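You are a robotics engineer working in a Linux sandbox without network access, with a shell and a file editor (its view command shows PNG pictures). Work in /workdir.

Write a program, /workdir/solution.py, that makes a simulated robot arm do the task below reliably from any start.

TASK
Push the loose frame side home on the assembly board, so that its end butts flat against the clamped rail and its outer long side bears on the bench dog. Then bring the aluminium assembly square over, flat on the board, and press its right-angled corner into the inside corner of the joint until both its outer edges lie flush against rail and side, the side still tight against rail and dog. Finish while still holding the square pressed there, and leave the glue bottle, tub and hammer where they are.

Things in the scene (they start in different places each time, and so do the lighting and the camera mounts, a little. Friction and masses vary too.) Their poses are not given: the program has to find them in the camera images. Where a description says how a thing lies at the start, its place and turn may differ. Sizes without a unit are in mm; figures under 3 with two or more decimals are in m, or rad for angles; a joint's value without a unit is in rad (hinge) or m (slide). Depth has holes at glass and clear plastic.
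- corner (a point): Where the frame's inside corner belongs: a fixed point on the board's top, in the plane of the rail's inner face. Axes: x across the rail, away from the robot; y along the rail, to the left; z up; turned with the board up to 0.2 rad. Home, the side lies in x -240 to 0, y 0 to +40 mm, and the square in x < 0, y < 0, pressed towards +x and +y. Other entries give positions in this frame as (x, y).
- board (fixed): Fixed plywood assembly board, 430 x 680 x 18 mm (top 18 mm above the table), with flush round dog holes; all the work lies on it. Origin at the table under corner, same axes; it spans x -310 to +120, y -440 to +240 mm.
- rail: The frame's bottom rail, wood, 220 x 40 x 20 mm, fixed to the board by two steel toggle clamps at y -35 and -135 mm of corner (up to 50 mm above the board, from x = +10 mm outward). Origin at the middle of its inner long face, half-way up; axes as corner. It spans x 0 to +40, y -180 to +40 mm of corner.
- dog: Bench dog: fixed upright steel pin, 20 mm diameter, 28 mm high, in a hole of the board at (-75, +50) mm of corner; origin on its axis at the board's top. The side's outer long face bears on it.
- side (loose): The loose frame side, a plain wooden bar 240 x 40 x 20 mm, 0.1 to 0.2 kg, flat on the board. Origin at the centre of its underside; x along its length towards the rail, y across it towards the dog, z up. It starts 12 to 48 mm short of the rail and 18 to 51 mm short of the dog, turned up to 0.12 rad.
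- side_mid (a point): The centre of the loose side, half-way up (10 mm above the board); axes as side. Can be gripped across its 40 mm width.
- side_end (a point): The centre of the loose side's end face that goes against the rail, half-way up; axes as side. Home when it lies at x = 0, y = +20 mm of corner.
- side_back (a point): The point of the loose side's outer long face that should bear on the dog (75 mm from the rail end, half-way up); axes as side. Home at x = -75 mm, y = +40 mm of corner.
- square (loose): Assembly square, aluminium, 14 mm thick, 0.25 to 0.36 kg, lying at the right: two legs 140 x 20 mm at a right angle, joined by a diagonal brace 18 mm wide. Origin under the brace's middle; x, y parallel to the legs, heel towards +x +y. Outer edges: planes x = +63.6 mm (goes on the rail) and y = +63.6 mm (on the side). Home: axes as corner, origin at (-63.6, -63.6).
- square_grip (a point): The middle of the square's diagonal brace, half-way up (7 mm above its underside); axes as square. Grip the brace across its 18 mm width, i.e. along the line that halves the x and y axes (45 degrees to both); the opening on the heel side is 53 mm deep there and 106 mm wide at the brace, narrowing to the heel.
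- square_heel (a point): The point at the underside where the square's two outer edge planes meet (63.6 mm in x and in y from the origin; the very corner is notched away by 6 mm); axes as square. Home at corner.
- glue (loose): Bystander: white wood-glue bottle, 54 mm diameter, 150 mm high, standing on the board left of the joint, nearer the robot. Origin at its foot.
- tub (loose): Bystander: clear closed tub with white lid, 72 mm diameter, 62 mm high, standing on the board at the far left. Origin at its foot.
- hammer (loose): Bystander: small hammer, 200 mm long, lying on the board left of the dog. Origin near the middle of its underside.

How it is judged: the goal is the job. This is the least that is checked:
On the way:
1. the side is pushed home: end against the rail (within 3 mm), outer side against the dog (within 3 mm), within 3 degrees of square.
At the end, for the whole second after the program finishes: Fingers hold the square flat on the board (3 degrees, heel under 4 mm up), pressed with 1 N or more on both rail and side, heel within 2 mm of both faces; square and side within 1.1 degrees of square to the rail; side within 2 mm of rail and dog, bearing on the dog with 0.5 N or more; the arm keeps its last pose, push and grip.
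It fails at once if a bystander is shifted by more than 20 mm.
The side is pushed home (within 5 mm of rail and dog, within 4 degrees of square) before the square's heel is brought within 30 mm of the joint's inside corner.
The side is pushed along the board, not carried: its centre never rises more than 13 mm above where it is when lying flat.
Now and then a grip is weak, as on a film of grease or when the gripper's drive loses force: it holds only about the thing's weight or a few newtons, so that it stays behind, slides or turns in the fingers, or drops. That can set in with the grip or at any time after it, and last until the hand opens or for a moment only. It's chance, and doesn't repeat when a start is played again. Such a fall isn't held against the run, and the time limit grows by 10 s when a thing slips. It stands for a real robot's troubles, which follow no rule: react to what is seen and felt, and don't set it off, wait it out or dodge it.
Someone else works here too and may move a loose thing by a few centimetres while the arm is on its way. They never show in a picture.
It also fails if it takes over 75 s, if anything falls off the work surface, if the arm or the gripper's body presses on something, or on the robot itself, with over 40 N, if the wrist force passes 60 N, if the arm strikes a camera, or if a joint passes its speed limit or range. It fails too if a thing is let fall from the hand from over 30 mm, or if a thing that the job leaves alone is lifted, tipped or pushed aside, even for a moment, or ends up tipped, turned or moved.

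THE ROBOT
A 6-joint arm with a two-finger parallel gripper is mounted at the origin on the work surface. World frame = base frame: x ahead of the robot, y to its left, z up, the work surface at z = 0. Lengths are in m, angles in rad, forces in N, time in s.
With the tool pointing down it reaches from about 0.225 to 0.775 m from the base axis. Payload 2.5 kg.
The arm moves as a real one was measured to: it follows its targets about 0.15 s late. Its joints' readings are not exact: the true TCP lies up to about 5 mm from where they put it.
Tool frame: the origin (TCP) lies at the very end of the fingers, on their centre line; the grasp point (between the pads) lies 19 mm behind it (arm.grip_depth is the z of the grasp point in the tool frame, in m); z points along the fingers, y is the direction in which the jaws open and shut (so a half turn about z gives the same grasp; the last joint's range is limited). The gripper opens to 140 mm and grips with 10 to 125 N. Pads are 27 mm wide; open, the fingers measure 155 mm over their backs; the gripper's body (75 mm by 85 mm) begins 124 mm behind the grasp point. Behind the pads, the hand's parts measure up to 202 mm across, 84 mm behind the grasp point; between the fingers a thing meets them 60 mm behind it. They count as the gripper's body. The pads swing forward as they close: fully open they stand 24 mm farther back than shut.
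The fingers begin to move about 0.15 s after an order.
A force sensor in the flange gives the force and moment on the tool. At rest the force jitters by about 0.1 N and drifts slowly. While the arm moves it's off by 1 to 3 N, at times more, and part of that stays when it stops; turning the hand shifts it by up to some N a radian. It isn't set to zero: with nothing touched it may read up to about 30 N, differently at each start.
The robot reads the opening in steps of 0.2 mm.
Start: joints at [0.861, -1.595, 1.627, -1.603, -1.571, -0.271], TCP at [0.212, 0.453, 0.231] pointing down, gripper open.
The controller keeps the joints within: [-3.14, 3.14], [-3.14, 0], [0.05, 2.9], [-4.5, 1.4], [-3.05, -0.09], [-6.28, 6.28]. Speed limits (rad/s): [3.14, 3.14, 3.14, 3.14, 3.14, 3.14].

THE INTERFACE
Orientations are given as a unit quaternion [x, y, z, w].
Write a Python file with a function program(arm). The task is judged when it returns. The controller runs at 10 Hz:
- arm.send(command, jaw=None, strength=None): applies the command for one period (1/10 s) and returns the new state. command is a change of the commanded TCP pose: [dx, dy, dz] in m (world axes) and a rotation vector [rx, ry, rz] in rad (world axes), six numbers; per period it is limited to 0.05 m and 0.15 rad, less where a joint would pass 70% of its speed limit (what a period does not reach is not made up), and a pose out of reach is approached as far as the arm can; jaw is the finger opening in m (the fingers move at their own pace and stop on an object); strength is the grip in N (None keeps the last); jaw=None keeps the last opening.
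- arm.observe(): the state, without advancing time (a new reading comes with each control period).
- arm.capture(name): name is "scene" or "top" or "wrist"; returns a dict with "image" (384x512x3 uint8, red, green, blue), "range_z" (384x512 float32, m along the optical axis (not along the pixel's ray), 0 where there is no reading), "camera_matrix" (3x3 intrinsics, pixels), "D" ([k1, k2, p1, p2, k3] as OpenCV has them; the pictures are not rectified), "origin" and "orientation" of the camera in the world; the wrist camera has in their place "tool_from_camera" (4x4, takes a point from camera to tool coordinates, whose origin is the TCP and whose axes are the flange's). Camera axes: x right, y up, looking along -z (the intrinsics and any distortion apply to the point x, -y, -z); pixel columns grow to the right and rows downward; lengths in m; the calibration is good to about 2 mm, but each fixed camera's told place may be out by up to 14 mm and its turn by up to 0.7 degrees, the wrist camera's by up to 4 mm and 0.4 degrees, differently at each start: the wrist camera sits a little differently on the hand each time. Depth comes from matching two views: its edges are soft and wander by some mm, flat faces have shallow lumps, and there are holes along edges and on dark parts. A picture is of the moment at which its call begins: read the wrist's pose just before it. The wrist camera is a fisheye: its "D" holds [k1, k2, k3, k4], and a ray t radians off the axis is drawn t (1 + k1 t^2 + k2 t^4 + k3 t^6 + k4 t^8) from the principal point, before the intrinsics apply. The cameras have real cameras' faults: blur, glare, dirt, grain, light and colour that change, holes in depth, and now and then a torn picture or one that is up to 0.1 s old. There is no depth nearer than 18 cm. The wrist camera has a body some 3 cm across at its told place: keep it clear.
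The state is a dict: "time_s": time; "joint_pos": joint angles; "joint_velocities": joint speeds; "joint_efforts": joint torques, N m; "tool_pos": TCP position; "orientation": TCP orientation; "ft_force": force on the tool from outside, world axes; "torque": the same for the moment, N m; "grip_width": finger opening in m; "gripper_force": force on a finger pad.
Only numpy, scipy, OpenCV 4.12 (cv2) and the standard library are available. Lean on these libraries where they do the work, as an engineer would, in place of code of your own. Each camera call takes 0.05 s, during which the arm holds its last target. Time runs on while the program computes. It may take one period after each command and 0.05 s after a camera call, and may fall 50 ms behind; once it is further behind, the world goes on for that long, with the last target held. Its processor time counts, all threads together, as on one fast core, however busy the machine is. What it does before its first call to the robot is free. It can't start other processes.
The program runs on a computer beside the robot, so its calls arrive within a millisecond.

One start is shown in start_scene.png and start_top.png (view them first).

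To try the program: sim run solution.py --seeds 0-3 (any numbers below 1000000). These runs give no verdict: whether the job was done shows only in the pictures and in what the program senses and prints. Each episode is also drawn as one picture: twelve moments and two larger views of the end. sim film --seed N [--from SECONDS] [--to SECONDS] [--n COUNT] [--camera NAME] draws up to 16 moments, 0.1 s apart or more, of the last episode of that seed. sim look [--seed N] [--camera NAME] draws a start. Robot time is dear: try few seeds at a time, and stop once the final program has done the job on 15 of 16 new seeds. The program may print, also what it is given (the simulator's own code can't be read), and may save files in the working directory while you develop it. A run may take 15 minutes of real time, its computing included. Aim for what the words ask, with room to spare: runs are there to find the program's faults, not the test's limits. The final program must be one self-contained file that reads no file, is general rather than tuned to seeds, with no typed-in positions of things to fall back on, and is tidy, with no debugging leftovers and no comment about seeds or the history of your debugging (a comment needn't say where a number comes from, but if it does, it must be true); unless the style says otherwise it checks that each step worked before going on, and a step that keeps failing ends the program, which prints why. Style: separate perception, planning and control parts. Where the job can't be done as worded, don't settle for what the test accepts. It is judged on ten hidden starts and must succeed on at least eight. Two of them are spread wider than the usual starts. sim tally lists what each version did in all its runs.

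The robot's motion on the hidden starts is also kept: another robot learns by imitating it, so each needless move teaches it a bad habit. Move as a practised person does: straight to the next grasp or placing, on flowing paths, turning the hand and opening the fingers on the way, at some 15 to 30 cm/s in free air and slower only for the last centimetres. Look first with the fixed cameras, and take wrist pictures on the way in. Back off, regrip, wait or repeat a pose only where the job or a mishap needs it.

View /workdir/start_scene.png

View /workdir/start_top.png

```bash
cd /workdir; ls -la; sim --help; sim run --help; sim look --help; sim film --help; python3 -V; nproc
```

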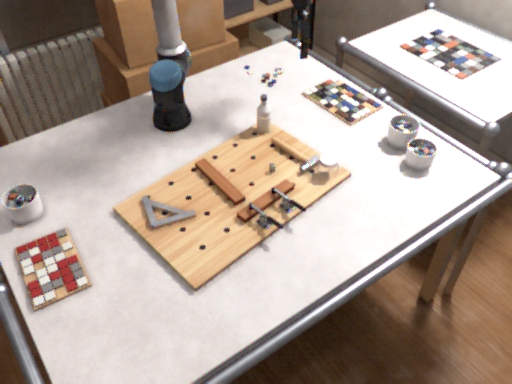

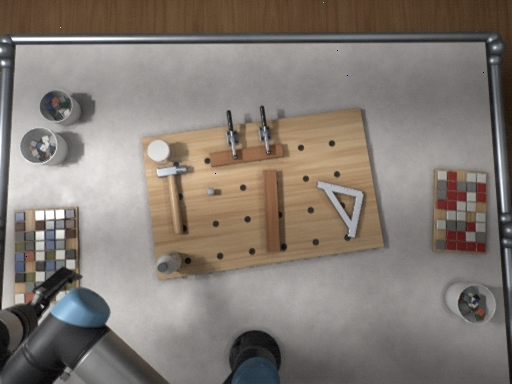

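```text
total 556
drwxr-xr-x  3 agent agent   4096 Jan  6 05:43 .
drwxr-xr-x 23 root  root    4096 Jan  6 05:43 ..
drwxr-xr-x  2 agent agent   4096 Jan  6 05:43 pics
-rw-r--r--  1 agent agent 280588 Jan  1  1970 start_scene.png
-rw-r--r--  1 agent agent 274303 Jan  1  1970 start_top.png
usage: sim [-h] {run,look,film,tally} ...

positional arguments:
  {run,look,film,tally}

options:
  -h, --help            show this help message and exit
usage: sim run [-h] [--seeds SEEDS] [--film] program

positional arguments:
  program

options:
  -h, --help     show this help message and exit
  --seeds SEEDS
  --film
usage: sim look [-h] [--seed SEED] [--camera CAMERA]

options:
  -h, --help       show this help message and exit
  --seed SEED
  --camera CAMERA
usage: sim film [-h] [--seed SEED] [--from START] [--to STOP] [--n N]
                [--camera CAMERA]

options:
  -h, --help       show this help message and exit
  --seed SEED
  --from START
  --to STOP
  --n N
  --camera CAMERA
Python 3.13.15
4
```

```bash
cd /workdir; ls pics; mkdir -p data; cat > grab.py <<'E'
import numpy as np, pickle, time, os
def program(arm):
    s=arm.observe(); print(s, arm.grip_depth, [a for a in dir(arm) if not a.startswith('_')])
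    d={'state':s}
    for n in ('top','scene','wrist'):
        d[n]=arm.capture(n)
        print(n,{k:v for k,v in d[n].items() if k not in('image','range_z')})
    d['top2']=arm.capture('top')
    k=len(os.listdir('/workdir/data'))
    pickle.dump(d,open(f'/workdir/data/g{k}.pkl','wb'))
E
sim run grab.py --seeds 0; ls data pics; for s in 1 2 3 4 5 6 7 8; do sim look --seed $s --camera top; done
```

```text
seed 0: ran (1.5 s)
  peaks (forces smoothed over 0.04 s; joint_speed as a share of its limit): {'wrist_N': 0.02, 'joint_speed': 0.0}
  printed:
    {'time_s': 0.0, 'joint_pos': array([ 0.8607  , -1.5945  ,  1.6272  , -1.6035  , -1.5708  , -0.271308]), 'joint_velocities': array([ 0.00175108, -0.00091406, -0.00331032, -0.00147933, -0.00286987,
           -0.00019683]), 'joint_efforts': array([ 3.94125819e-02, -2.25780248e+01, -2.36910939e+01, -2.68865771e+00,
           -7.95632440e-03,  1.99617284e-02]), 'tool_pos': array([0.21242451, 0.45264145, 0.23119886]), 'orientation': array([8.44050617e-01, 5.36263513e-01, 2.29086682e-06, 1.22398819e-06]), 'ft_force': array([  3.60081592,   6.8167213 , -11.41137057]), 'torque': array([ 0.15894267, -0.20593778, -0.07211417]), 'gripper_force': 0.0, 'grip_width': 0.140044} -0.0188 ['IKError', 'capture', 'grip_depth', 'observe', 'send']
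    top {'camera_matrix': array([[395.352,   0.   , 253.036],
           [  0.   , 395.352, 173.66 ],
           [  0.   ,   0.   ,   1.   ]]), 'D': array([0., 0., 0., 0., 0.]), 'origin': array([0.41692447, 0.01136644, 1.19197514]), 'orientation': array([-0.04229754,  0.04375999,  0.71034836, -0.70121408])}
    scene {'camera_matrix': array([[493.33333333,   0.        , 255.5       ],
           [  0.        , 493.33333333, 191.5       ],
           [  0.        ,   0.        ,   1.        ]]), 'D': array([0., 0., 0., 0., 0.]), 'origin': array([ 1.47195763, -0.6342513 ,  1.18381218]), 'orientation': array([0.34428321, 0.17647292, 0.42636874, 0.81764055])}
    wrist {'camera_matrix': array([[335.44,   0.  , 255.5 ],
           [  0.  , 335.2 , 191.5 ],
           [  0.  ,   0.  ,   1.  ]]), 'D': array([-0.012,  0.   ,  0.   ,  0.   ]), 'tool_from_camera': array([[-2.53794489e-04,  9.67169654e-01,  2.54131456e-01,
             8.44160099e-02],
           [ 9.99999958e-01,  2.81749408e-04, -7.36036360e-05,
            -1.21447589e-02],
           [-1.42788590e-04,  2.54131426e-01, -9.67169684e-01,
            -2.24063357e-01],
           [ 0.00000000e+00,  0.00000000e+00,  0.00000000e+00,
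             1.00000000e+00]])}
1 run
data:
g0.pkl

pics:
picture: /workdir/pics/look_1.png
picture: /workdir/pics/look_2.png
picture: /workdir/pics/look_3.png
picture: /workdir/pics/look_4.png
picture: /workdir/pics/look_5.png
picture: /workdir/pics/look_6.png
picture: /workdir/pics/look_7.png
picture: /workdir/pics/look_8.png
```

```bash
cd /workdir; python3 -c "
import cv2,numpy as np,pickle
ims=[cv2.imread(f'pics/look_{i}.png') for i in range(1,9)];print(ims[0].shape)
ims=[cv2.resize(i,(512,384)) for i in ims]+[cv2.imread('start_top.png')]
cv2.imwrite('m.png',np.vstack([np.hstack(ims[i:i+3]) for i in (0,3,6)]))
d=pickle.load(open('data/g0.pkl','rb'))
rows=[]
for n in ('top','scene','wrist'):
    z=d[n]['range_z'];lo,hi=np.percentile(z[z>0],[2,80])
    c=cv2.applyColorMap(np.uint8(np.clip((z-lo)/(hi-lo),0,1)*255),cv2.COLORMAP_TURBO);c[z==0]=0
    rows.append(np.hstack([d[n]['image'][...,::-1],c]))
cv2.imwrite('m2.png',np.vstack(rows))
"
```

View /workdir/m.png

View /workdir/m2.png

```text
(384, 512, 3)
```

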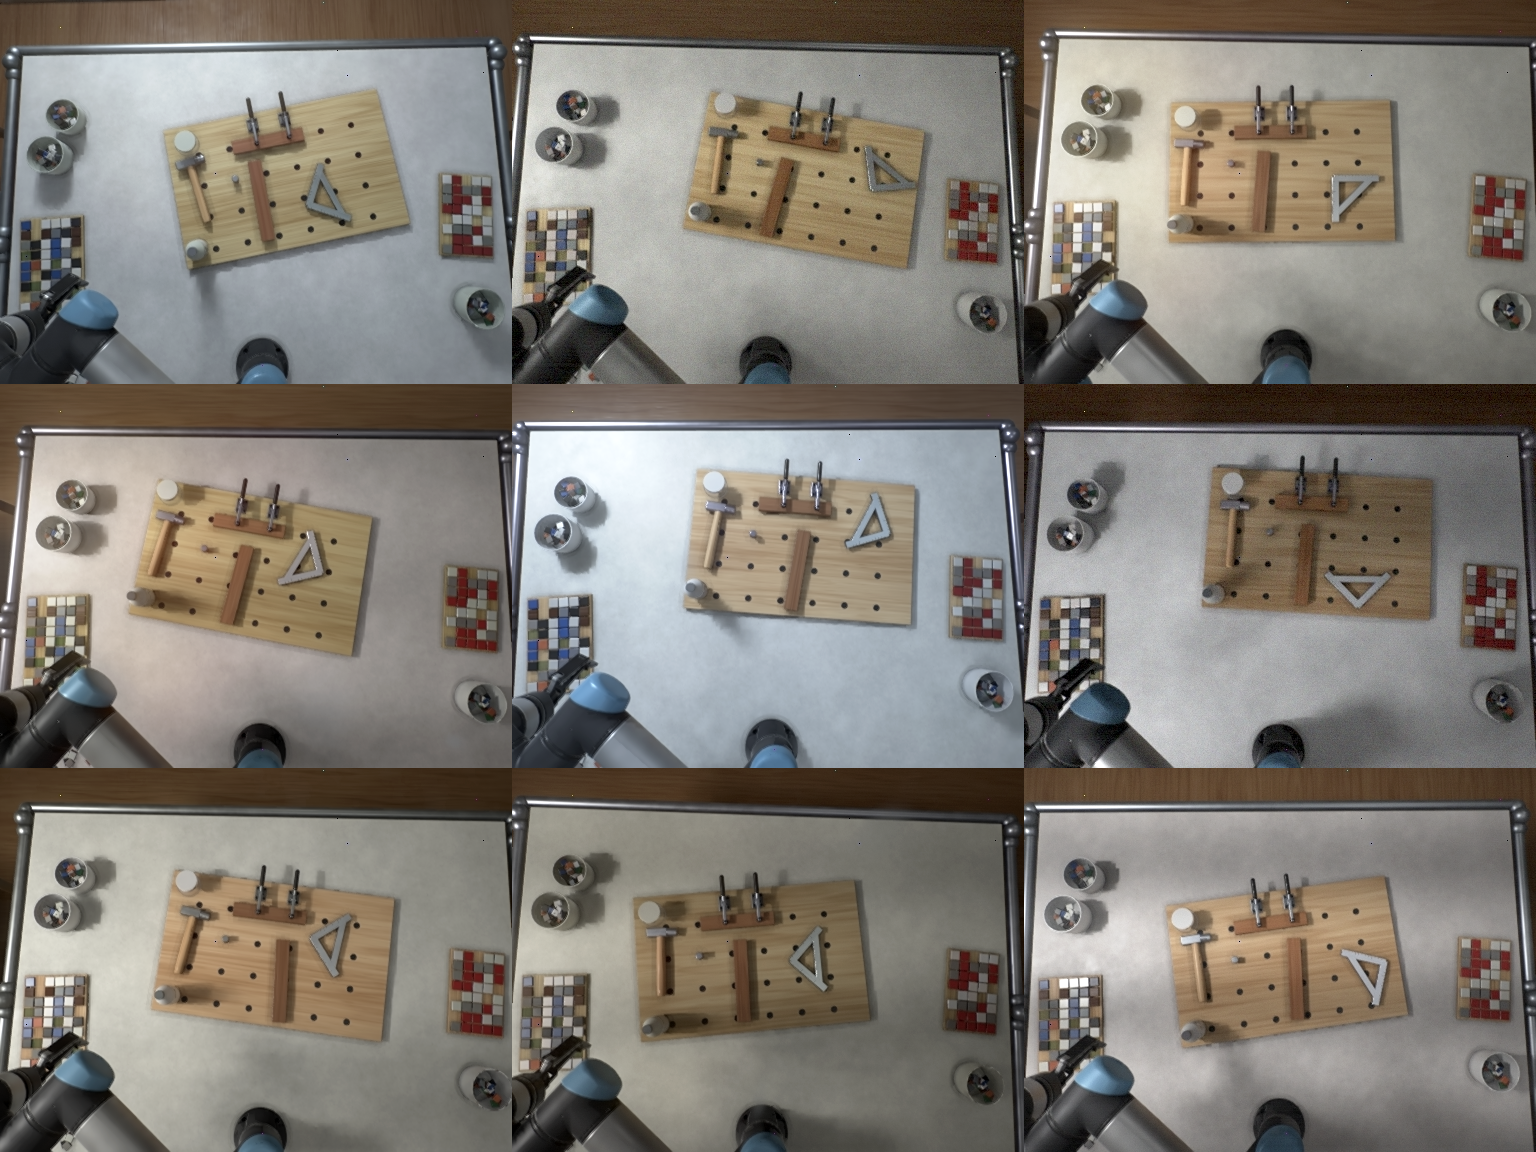

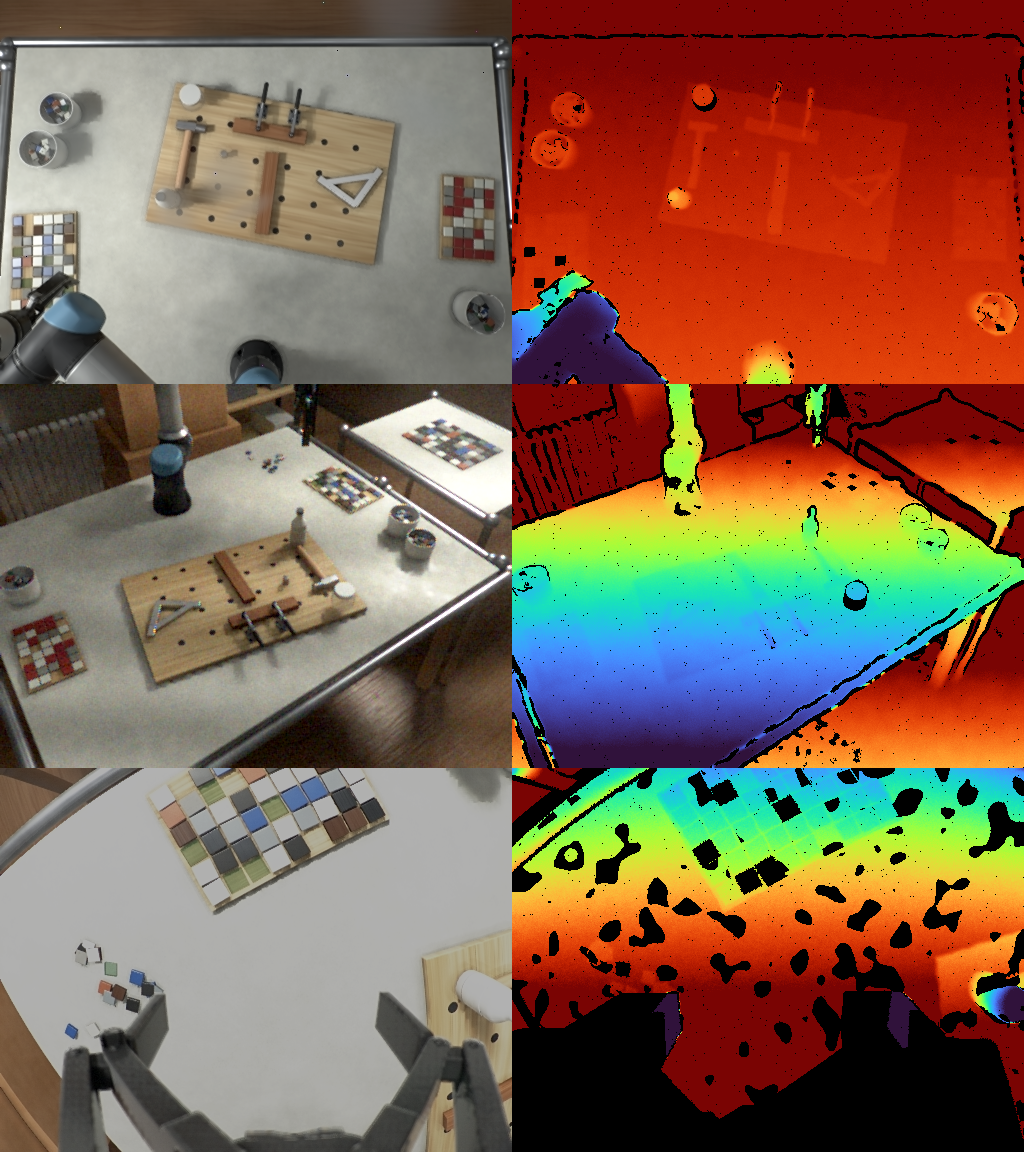

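```bash
cd /workdir; sed -i '/print(/d' grab.py; sed -i 's/^    d={/    s=arm.observe()\n    d={/' grab.py; sed -i "s/k=len(os.listdir('\/workdir\/data'))/k=int(abs(d['top']['origin'][0]*1e7))%100000/" grab.py; cat grab.py; sim run grab.py --seeds 1-8 | tail -3; ls data
cat > hm.py <<'E'
import cv2,numpy as np,pickle,glob
from scipy.spatial.transform import Rotation as Rot
rows=[]
for f in sorted(glob.glob('data/g*.pkl'))[:6]:
    d=pickle.load(open(f,'rb'));c=d['top'];K=c['camera_matrix'];z=c['range_z']
    v,u=np.mgrid[:384,:512]
    P=np.dstack([(u-K[0,2])/K[0,0]*z,-(v-K[1,2])/K[1,1]*z,-z])@Rot.from_quat(c['orientation']).as_matrix().T+c['origin']
    m=(z>0)&(abs(P[...,2])<.03)&(P[...,0]>.1)&(P[...,0]<.8)&(abs(P[...,1])<.6)
    A=np.dstack([P[...,:2],np.ones_like(z)])
    for t in (.012,.008,.005,.004):
        w=np.linalg.lstsq(A[m],P[m][:,2],rcond=None)[0];h=P[...,2]-A@w;m=(z>0)&(abs(h)<t)
    print(f,w,h[m].std(),c['origin'])
    col=cv2.applyColorMap(np.uint8(np.clip((h+.005)/.055,0,1)*255),cv2.COLORMAP_TURBO);col[z==0]=0
    rows.append(cv2.resize(np.hstack([c['image'][60:290,110:430,::-1],col[60:290,110:430]]),None,fx=1.5,fy=1.5))
cv2.imwrite('m.png',np.hstack([np.vstack(rows[:3]),np.vstack(rows[3:])]))
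E
python3 hm.py
```

View /workdir/m.png

```text
import numpy as np, pickle, time, os
def program(arm):
    s=arm.observe()
    d={'state':s}
    for n in ('top','scene','wrist'):
        d[n]=arm.capture(n)
    d['top2']=arm.capture('top')
    k=int(abs(d['top']['origin'][0]*1e7))%100000
    pickle.dump(d,open(f'/workdir/data/g{k}.pkl','wb'))
seed 8: ran (1.5 s)
  peaks (forces smoothed over 0.04 s; joint_speed as a share of its limit): {'wrist_N': 0.02, 'joint_speed': 0.0}
8 run
g0.pkl
g22208.pkl
g36314.pkl
g43092.pkl
g54541.pkl
g656.pkl
g72605.pkl
g79667.pkl
g95242.pkl
data/g0.pkl [0.00068882 0.00084243 0.00500419] 0.0020006703395289206 [0.41692447 0.01136644 1.19197514]
data/g22208.pkl [ 0.00236582  0.00393486 -0.01411685] 0.002079092817234501 [0.39222088 0.01069447 1.20657492]
data/g36314.pkl [ 0.02142964 -0.00711886 -0.01523493] 0.0022329962643536315 [0.40363141 0.03419098 1.1965983 ]
data/g43092.pkl [ 0.00867557 -0.00098697 -0.00262387] 0.0019751494460686857 [0.38430927 0.01130381 1.19277014]
data/g54541.pkl [-0.00050109  0.00019934  0.0053473 ] 0.0019979220925110753 [0.42545419 0.02699489 1.20926488]
data/g656.pkl [-0.00078903 -0.00676065  0.0057705 ] 0.002001248081454578 [0.42006561 0.02178811 1.22015264]
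```

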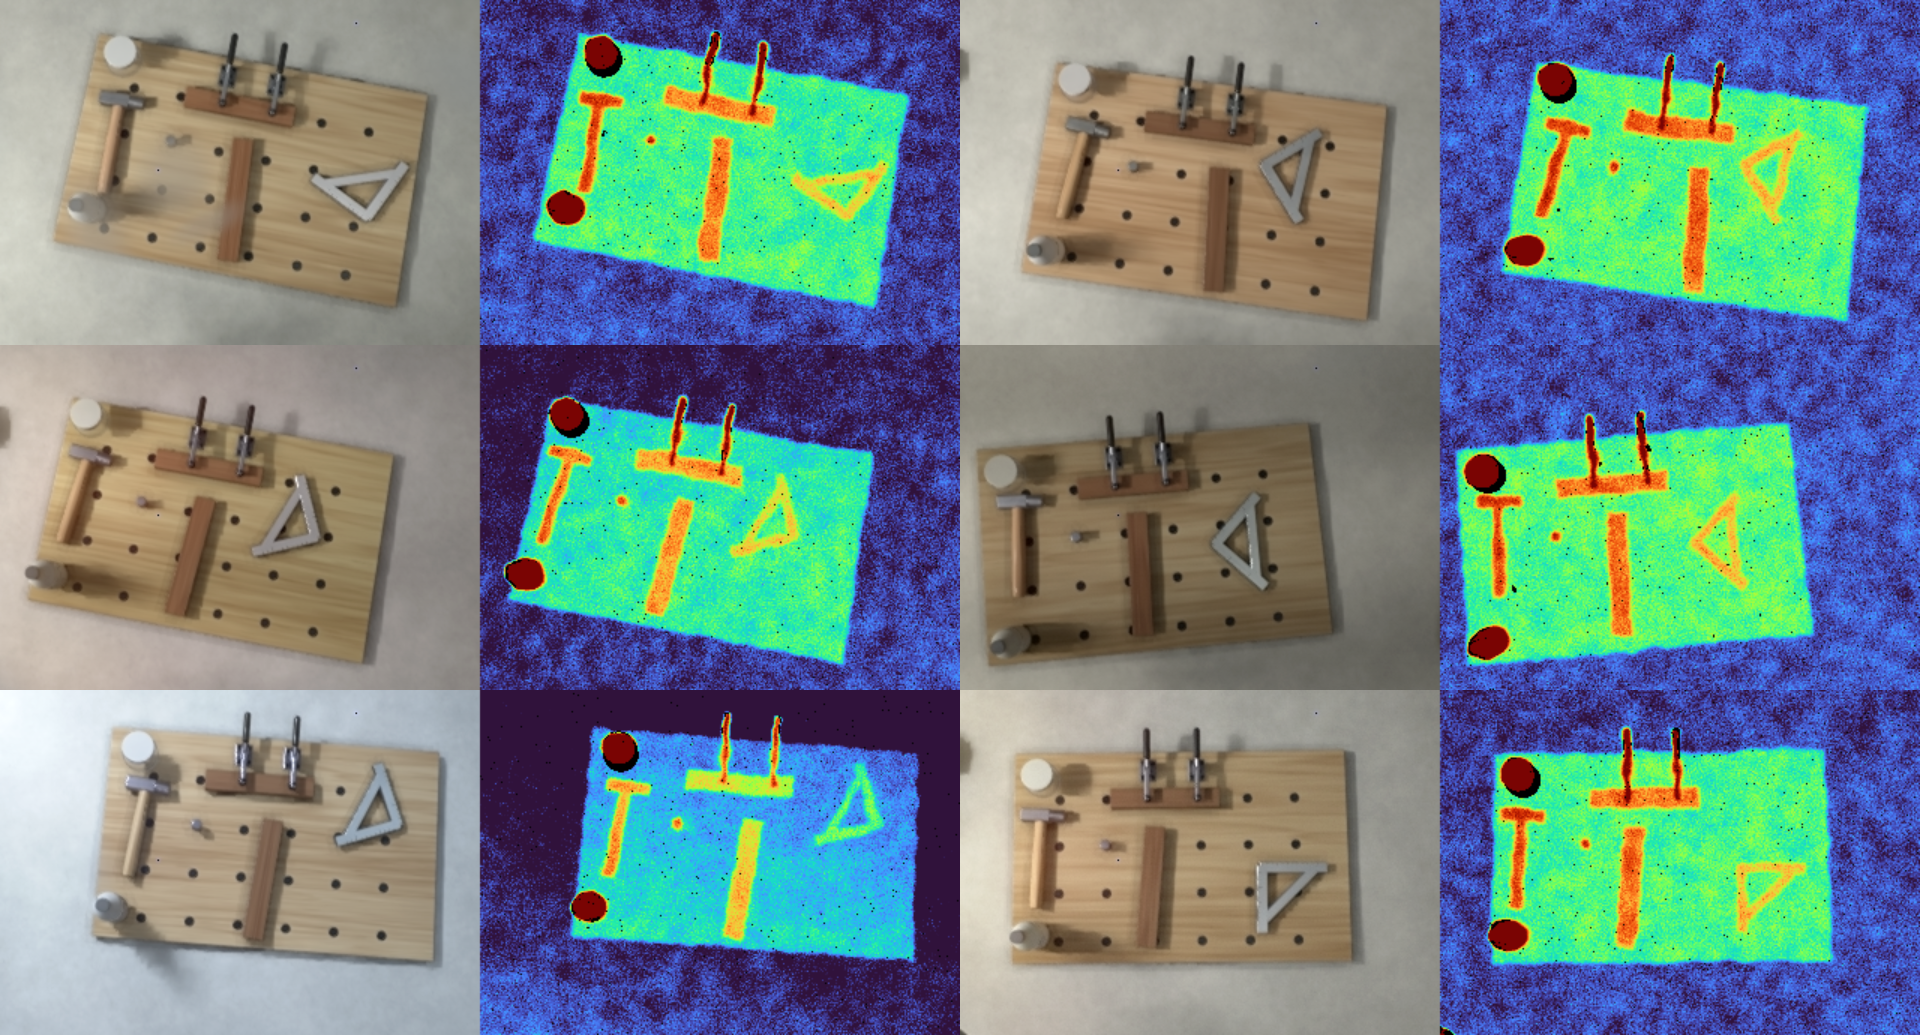

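```bash
cd /workdir; cat > p0.py <<'E'
import cv2
import numpy as np
from scipy import ndimage, optimize
from scipy.spatial.transform import Rotation
cv2.setNumThreads(1)
BOARD_TOP = 0.018

def rot(a):
    return np.array([[np.cos(a), -np.sin(a)], [np.sin(a), np.cos(a)]])
def wrap(a, period=2*np.pi):
    return (a + period/2) % period - period/2
def to_world(pose, p):
    return np.asarray(p) @ rot(pose[2]).T + pose[:2]
def to_local(pose, p):
    return (np.asarray(p) - pose[:2]) @ rot(pose[2])
def compose(a, b):
    return np.r_[to_world(a, b[:2]), a[2] + b[2]]
def relative(a, b):
    return np.r_[to_local(a, b[:2]), wrap(b[2] - a[2])]
def box(x0, x1, y0, y1):
    return np.array([[x0, y0], [x1, y0], [x1, y1], [x0, y1]])

class Shape:
    CELL = 0.0005
    def __init__(self, polygons, height):
        self.height = height
        corners = np.vstack(polygons)
        self.radius = np.linalg.norm(corners, axis=1).max()
        self.low = corners.min(0) - 0.04
        cells = np.ceil((corners.max(0) + 0.04 - self.low) / self.CELL).astype(int)
        grid = self.low + np.moveaxis(np.indices(cells), 0, -1) * self.CELL
        fields = []
        for polygon in polygons:
            edges = np.roll(polygon, -1, 0) - polygon
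            normals = np.c_[edges[:, 1], -edges[:, 0]] / np.linalg.norm(edges, axis=1)[:, None]
            fields.append((grid @ normals.T - (polygon * normals).sum(1)).max(-1))
        self.field = np.min(fields, 0).astype(np.float32)
        self.polygons = polygons
    def distance(self, pose, points):
        cells = (to_local(pose, points) - self.low) / self.CELL
        return ndimage.map_coordinates(self.field, np.moveaxis(cells, -1, 0), order=1, mode="nearest")

H = 0.0636
BOARD = Shape([box(-.31, .12, -.44, .24)], 0.018)
ang = np.arange(12) * np.pi / 6
FIXTURE = Shape([box(0, .04, -.18, .04), np.c_[np.cos(ang), np.sin(ang)] * .01 + [-.075, .05]], 0.020)
SIDE = Shape([box(-.12, .12, -.02, .02)], 0.020)
SQUARE = Shape([box(H - .14, H - .006, H - .02, H), box(H - .02, H, H - .14, H - .006),
                box(-.009, .009, -.078, .078) @ rot(np.pi / 4).T], 0.014)
_rays = {}
def cloud(shot, state, step):
    K = shot["camera_matrix"]
    wrist = "tool_from_camera" in shot
    key = (K.tobytes(), step)
    if key not in _rays:
        v, u = np.mgrid[:384:step, :512:step]
        px = np.c_[u.ravel(), v.ravel()].astype(float)[:, None]
        n = (cv2.fisheye.undistortPoints if wrist else cv2.undistortPoints)(px, K, shot["D"])[:, 0]
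        _rays[key] = np.c_[n[:, 0], -n[:, 1], -np.ones(len(n))]
    if wrist:
        tool = Rotation.from_quat(state["orientation"]).as_matrix()
        R = tool @ shot["tool_from_camera"][:3, :3]
        eye = state["tool_pos"] + tool @ shot["tool_from_camera"][:3, 3]
    else:
        R, eye = Rotation.from_quat(shot["orientation"]).as_matrix(), shot["origin"]
    z = shot["range_z"][::step, ::step].ravel()
    return (_rays[key] * z[:, None])[z > 0] @ R.T + eye, eye

def level(P, eye, ground, z0):
    G = P[ground]; G = G[::max(1, len(G) // 3000)]
    A = np.c_[G[:, :2], np.ones(len(G))]
    best = None
    rng = np.random.default_rng(0)
    idx = rng.integers(len(G), size=(60, 3))
    W = (np.linalg.pinv(A[idx]) @ G[idx, 2][..., None])[..., 0]
    w = W[(abs(A @ W.T - G[:, 2:]) < .003).sum(0).argmax()]
    for _ in range(4):
        m = abs(A @ w - G[:, 2]) < .005
        w = np.linalg.lstsq(A[m], G[m, 2], rcond=None)[0]
    R = Rotation.from_rotvec([-w[1], w[0], 0]).as_matrix()
    Q = (P - eye) @ R.T + eye
    off = np.median(((G[m] - eye) @ R.T + eye)[:, 2])
    Q[:, 2] -= off
    return Q, w, off - z0

def refine(shape, guess, P, soft):
    pose = np.array(guess, float)
    for band in (.014, .009):
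        Q = P[abs(shape.distance(pose, P[:, :2])) < band]
        fill = np.clip(Q[:, 2] / shape.height, -.2, 1.2)
        f = lambda d: .5 - .5 * np.tanh(shape.distance(pose + d[:3] * [.001, .001, .01], Q[:, :2]) / soft - d[3]*.001/soft) - fill
        r = optimize.least_squares(f, np.zeros(4), diff_step=None, x_scale=1, max_nfev=10, xtol=1e-2, ftol=1e-4, jac=lambda d: optimize.approx_fprime(d, f, .05))
        pose = pose + r.x[:3] * [.001, .001, .01]
    return pose, np.sqrt(np.mean(r.fun ** 2)), r.x[3]

def search(shape, P, centre, reach, angles, cell=.004):
    t = int((shape.radius + .012) / cell) + 1
    n = int(reach / cell) + t
    ij = np.round((P[:, :2] - centre) / cell).astype(int) + n
    ok = ((ij >= 0) & (ij <= 2 * n)).all(1)
    flat = ij[ok] @ [2 * n + 1, 1]
    vote = np.clip(2 * P[ok, 2] / shape.height - 1, -1, 1)
    size = (2 * n + 1) ** 2
    img = (np.bincount(flat, vote, size) / np.maximum(np.bincount(flat, minlength=size), 1)).reshape(2 * n + 1, -1).astype(np.float32)
    grid = (np.moveaxis(np.indices((2 * t + 1,) * 2), 0, -1) - t) * cell
    best = (-9, None)
    for a in angles:
        d = shape.distance(np.array([0, 0, a]), grid)
        inside, ring = d < 0, (d > .002) & (d < .012)
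        T = (inside / inside.sum() - ring / ring.sum()).astype(np.float32) / 2
        _, s, _, (j, i) = cv2.minMaxLoc(cv2.matchTemplate(img, T, cv2.TM_CCORR))
        if s > best[0]:
            best = (s, np.r_[centre + (np.array([i, j]) + t - n) * cell, a])
    return best

def survey(shot):
    P, eye = cloud(shot, None, 1)
    r = np.hypot(P[:, 0], P[:, 1])
    P = P[(r < 1.0) & (P[:, 0] > 0.08) & (abs(P[:,1])<.75)]
    P, w, off = level(P, eye, abs(P[:, 2]) < .05, 0)
    s, board = search(BOARD, P[P[:, 2] < .06], np.array([.5, .05]), .25, np.arange(-.5, .51, .04), .008)
    board, e, g = refine(BOARD, board, P[P[:, 2] < .026], .003)
    P = P[BOARD.distance(board, P[:, :2]) < .03]
    inb = BOARD.distance(board, P[:, :2]) < -.01
    P[:, 2] -= np.median(P[inb, 2])
    low = P[P[:, 2] < .032]
    fix, e2, g2 = refine(FIXTURE, board, low, .003)
    low = low[FIXTURE.distance(board, low[:, :2]) > .004]
    s2, side = search(SIDE, low, to_world(board, [-.15, -.1]), .16, board[2] + np.arange(-.6, .61, .06))
    side, e3, g3 = refine(SIDE, side, low, .003)
    low = low[SIDE.distance(side, low[:, :2]) > .004]
    s3, sq = search(SQUARE, low, to_world(board, [-.1, -.25]), .2, np.arange(0, 6.28, .1))
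    sq, e4, g4 = refine(SQUARE, sq, low, .003)
    return dict(board=board, fix=fix, side=side, sq=sq, q=np.round([s, s2, s3, e, e2, e3, e4, g, g2, g3, g4], 2))
E
cat > t0.py <<'E'
from p0 import *
import pickle,glob,time
np.set_printoptions(precision=1,suppress=True,linewidth=200)
u=np.array([1e3,1e3,57.3])
for f in sorted(glob.glob('data/g*.pkl')):
    d=pickle.load(open(f,'rb'))
    for k in('top','top2'):
        t=time.time();r=survey(d[k]);b=r['board']
        print(f[5:],b*u,relative(b,r['fix'])*u,relative(b,r['side'])*u,relative(b,r['sq'])*u,list(map(float,r['q'])),round(time.time()-t,2))
E
OMP_NUM_THREADS=1 python3 t0.py
```

```text
g0.pkl [686.6  27.7 -11.7] [ 1.   0.9 -0.6] [-162.7  -96.3    3. ] [ -77.5 -331.3  154.7] [0.68, 0.75, 0.66, 0.18, 0.22, 0.19, 0.2, 1.63, 0.57, -0.41, -0.28] 0.24
g0.pkl [686.9  27.5 -11.6] [ 0.7  1.4 -0.2] [-164.   -96.6    2.7] [ -77.9 -329.8  153.6] [0.67, 0.76, 0.62, 0.19, 0.24, 0.17, 0.22, 1.64, 1.17, -0.29, -0.45] 0.2
g22208.pkl [650.5 116.4 -10.1] [ 2.  -0.3 -0.2] [-166.   -66.5   -4.7] [ -54.4 -237.4 -156.9] [0.68, 0.74, 0.64, 0.19, 0.23, 0.15, 0.23, 2.16, 1.09, -0.35, -0.4] 0.19
g22208.pkl [651.2 116.3 -10.1] [ 1.   0.7 -0. ] [-166.3  -66.6   -4.4] [ -53.8 -238.4 -157.5] [0.67, 0.73, 0.64, 0.18, 0.24, 0.16, 0.22, 2.43, 0.96, -0.17, 0.03] 0.21
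g36314.pkl [690.4 -11.   -5.3] [ 0.9 -0.8 -0.4] [-173.3  -89.4   -6.2] [ -11.6 -286.9 -161.2] [0.66, 0.77, 0.6, 0.19, 0.25, 0.16, 0.24, 2.48, 1.36, 0.04, -0.48] 0.2
g36314.pkl [690.8 -12.2  -5.5] [ 0.1  1.9 -0.1] [-172.9  -88.3   -5.9] [ -10.6 -285.8 -160.9] [0.65, 0.76, 0.63, 0.19, 0.23, 0.16, 0.22, 2.96, 1.62, 0.14, -0.0] 0.19
g43092.pkl [617.   58.7  -6. ] [-0.7  0.2  1.2] [-174.3 -129.1    4. ] [ -46.1 -283.4   37.2] [0.72, 0.77, 0.64, 0.18, 0.24, 0.18, 0.21, 0.89, 1.47, -0.05, 0.16] 0.19
g43092.pkl [616.7  59.   -5.9] [-0.2 -1.1  0.8] [-175.7 -129.4    4.4] [ -46.1 -283.5   37.9] [0.73, 0.76, 0.63, 0.18, 0.22, 0.15, 0.21, 0.67, 1.11, -0.76, 0.39] 0.2
g54541.pkl [587.5 150.    6.3] [ 1.   1.5 -0.3] [-158.3  -67.2   -1.9] [-113.6 -298.7   43.7] [0.68, 0.76, 0.67, 0.18, 0.22, 0.15, 0.19, 1.85, -0.34, -0.44, -0.27] 0.21
g54541.pkl [586.9 150.6   6.3] [ 1.7  0.8 -0.5] [-158.4  -67.9   -1.1] [-113.  -300.2   43.5] [0.66, 0.75, 0.7, 0.19, 0.24, 0.15, 0.19, 2.13, -0.26, 0.24, -0.12] 0.22
g656.pkl [644.4 131.4   1.9] [ 1.   0.6 -0.2] [-158.6  -38.9   -4.5] [-178.5 -316.4   -1.1] [0.67, 0.78, 0.65, 0.2, 0.21, 0.17, 0.2, 2.23, 1.07, 0.6, -0.87] 0.19
g656.pkl [645.  130.8   2. ] [ 1.4  1.6 -0.3] [-158.8  -38.8   -5. ] [-178.8 -316.2   -1.2] [0.65, 0.77, 0.65, 0.21, 0.24, 0.17, 0.2, 2.52, 1.24, 0.33, -1.23] 0.21
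g72605.pkl [706.2 -14.9  -2.5] [ 1.1 -1.5 -0.1] [-165.5  -58.2   -2.5] [-202.2 -218.7  137.6] [0.69, 0.75, 0.65, 0.19, 0.23, 0.16, 0.21, 1.2, 1.82, 0.64, -0.75] 0.21
g72605.pkl [706.8 -15.9  -2.5] [ 1.2 -0.3  0. ] [-165.6  -57.4   -2.2] [-202.1 -218.4  137.5] [0.68, 0.73, 0.65, 0.19, 0.23, 0.17, 0.21, 1.68, 1.33, 0.5, -1.05] 0.23
g79667.pkl [659.7 -36.5  -9.4] [ 1.5  1.2 -0.1] [-171.4  -16.8   -5.8] [ -25.  -340.1  104.4] [0.69, 0.73, 0.63, 0.19, 0.22, 0.16, 0.21, 1.77, 1.42, 0.1, -0.18] 0.21
g79667.pkl [659.8 -36.4  -9.5] [1.1 0.8 0.4] [-170.6  -17.5   -6.3] [ -24.8 -340.4  104.9] [0.69, 0.74, 0.62, 0.19, 0.21, 0.18, 0.21, 2.0, 1.23, -0.35, -0.45] 0.21
g95242.pkl [621.2  38.   10.3] [-0.4  0.3  0.8] [-152.2  -14.1   -1.5] [-176.3 -223.1   59.2] [0.67, 0.75, 0.65, 0.19, 0.21, 0.18, 0.22, 2.52, 1.25, -0.56, -0.25] 0.22
g95242.pkl [622.7  38.   10.4] [-0.4  1.2  0.1] [-153.9  -13.3   -1.8] [-176.5 -222.    60.3] [0.66, 0.75, 0.65, 0.18, 0.22, 0.17, 0.21, 2.41, 1.41, -0.56, -0.1] 0.22
```

```bash
cd /workdir; mkdir -p logs; cat p0.py > ex.py; cat >> ex.py <<'E'

import pickle
def program(arm):
    log=[];shots=[]
    s=arm.observe()
    def yaw(s):
        R=Rotation.from_quat(s['orientation']).as_matrix();return np.arctan2(R[1,0],R[0,0])
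    cmd=np.r_[s['tool_pos'],yaw(s)]
    top=arm.capture('top');r=survey(top);b=r['board'];side=r['side'];sq=r['sq']
    def step(p,tag,**k):
        nonlocal cmd
        d=p-cmd;s=arm.send([*d[:3],0,0,d[3]],**k);cmd=p.copy();log.append((tag,cmd,s));return s
    def snap(tag):
        s=arm.observe();shots.append((tag,s,arm.capture('wrist')))
    def go(p,T,tag,snaps=(),**k):
        a=cmd.copy();n=int(T*10);p=np.array(p)
        for i in range(1,n+1):
            t=i/n;step(a+(p-a)*(3*t*t-2*t**3),tag,**k)
            if i in snaps:snap(tag)
    go([*side[:2],.21,side[2]],2.5,'over',(20,),jaw=.08)
    go([*side[:2],.07,side[2]],1.2,'down',(4,8,12))
    go(cmd,.5,'wait',(5,))
    s=shots[-1][1];P,eye=cloud(shots[-1][2],s,2);P,w,off=level(P,eye,(BOARD.distance(b,P[:,:2])<-.02),BOARD_TOP);P=P[P[:,2]<.032]
    print(w,off)
    _,side=search(SIDE,P,side[:2],.04,side[2]+np.arange(-.1,.11,.05));side=refine(SIDE,side,P,.002)[0]
    _,fix=search(FIXTURE,P,b[:2],.04,[b[2]]);fix=refine(FIXTURE,fix,P,.002)[0]
    print(side,r['side'],fix,b)
    go([*side[:2],.025,side[2]],.8,'down2',(5,))
    go(cmd,1.5,'grip',(14,),jaw=0,strength=50)
    go([*to_world(fix,[-.128,.012]),.025,b[2]],1.5,'slide',(7,))
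    go(cmd,.5,'wait',(5,))
    for name,ax in(('x',[1,0]),('y',[0,1])):
        dirn=rot(b[2])@ax;f0=arm.observe()['ft_force']
        for i in range(40):
            s=step(cmd+np.r_[dirn*.0005,0,0],'push'+name)
            if -(s['ft_force']-f0)[:2]@dirn>8:break
        go(cmd,.8,'hold'+name,(8,))
    go(cmd,1.,'open',jaw=.065)
    go(cmd+[0,0,.07,0],.8,'up',(8,))
    gy=cmd[3]+wrap(sq[2]-np.pi/4-cmd[3],np.pi)
    go([*sq[:2],.09,gy],2,'tosq',(15,20),jaw=.045)
    go([*sq[:2],.055,gy],.6,'down',(4,))
    go(cmd,.5,'wait',(5,))
    s=shots[-1][1];P,eye=cloud(shots[-1][2],s,2);P,w,off=level(P,eye,(BOARD.distance(b,P[:,:2])<-.02),BOARD_TOP);P=P[P[:,2]<.028]
    print(w,off)
    _,sq=search(SQUARE,P,sq[:2],.04,sq[2]+np.arange(-.1,.11,.05));sq=refine(SQUARE,sq,P,.002)[0]
    print(sq,r['sq'])
    gy=cmd[3]+wrap(sq[2]-np.pi/4-cmd[3],np.pi)
    go([*sq[:2],.026,gy],.8,'down2')
    f0=arm.observe()['ft_force']
    for i in range(30):
        s=step(cmd-[0,0,.0005,0],'pushz')
        if (s['ft_force']-f0)[2]>6:break
    go(cmd,.5,'holdz')
    go(cmd+[0,0,.005,0],.3,'upz')
    go(cmd,1.2,'grip',(12,),jaw=0,strength=50)
    go(cmd+[0,0,.001,0],.3,'upz')
    gy=cmd[3]+wrap(b[2]-sq[2])
    go([*to_world(fix,[-.13,-.15]),cmd[2],gy],2.8,'slide',(14,28))
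    go([*to_world(fix,[-.073,-.073]),cmd[2],gy],1,'slide',(5,))
    go(cmd,.5,'wait',(5,))
    for name,ax in(('x',[1,0]),('y',[0,1])):
        dirn=rot(b[2])@ax;f0=arm.observe()['ft_force']
        for i in range(40):
            s=step(cmd+np.r_[dirn*.0005,0,0],'push'+name)
            if -(s['ft_force']-f0)[:2]@dirn>8:break
        go(cmd,.8,'hold'+name,(8,))
    for d in(.012,-.024,.012):go(cmd+[0,0,0,d],1.2,'twist');go(cmd,.4,'hold')
    shots.append(('top',arm.observe(),arm.capture('top')))
    pickle.dump((log,shots,r,top),open('/workdir/logs/ex.pkl','wb'))
E
sim run ex.py --seeds 0; ls pics
```

```text
seed 0: ran (40.65 s, 0.2 s of it while the program computed)
  peaks (forces smoothed over 0.04 s; joint_speed as a share of its limit): {'wrist_N': 38.09, 'joint_speed': 0.5}
  printed:
    [-0.00111362  0.00454406  0.023502  ] 0.0046441518891391816
    [ 0.49221745 -0.03406926 -0.12108761] [ 0.50775373 -0.03375664 -0.15142704] [ 0.67050045  0.03072709 -0.17594583] [ 0.68656134  0.02766993 -0.20333737]
    [0.00544498 0.00256603 0.02085968] 0.005017424551029066
    [ 0.53380693 -0.27809518  2.51026438] [ 0.54372679 -0.28114802  2.49733291]
seed 0 drawn, picture: /workdir/pics/film_10_0.png
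1 run
film_10_0.png
look_1.png
look_2.png
look_3.png
look_4.png
look_5.png
look_6.png
look_7.png
look_8.png
```

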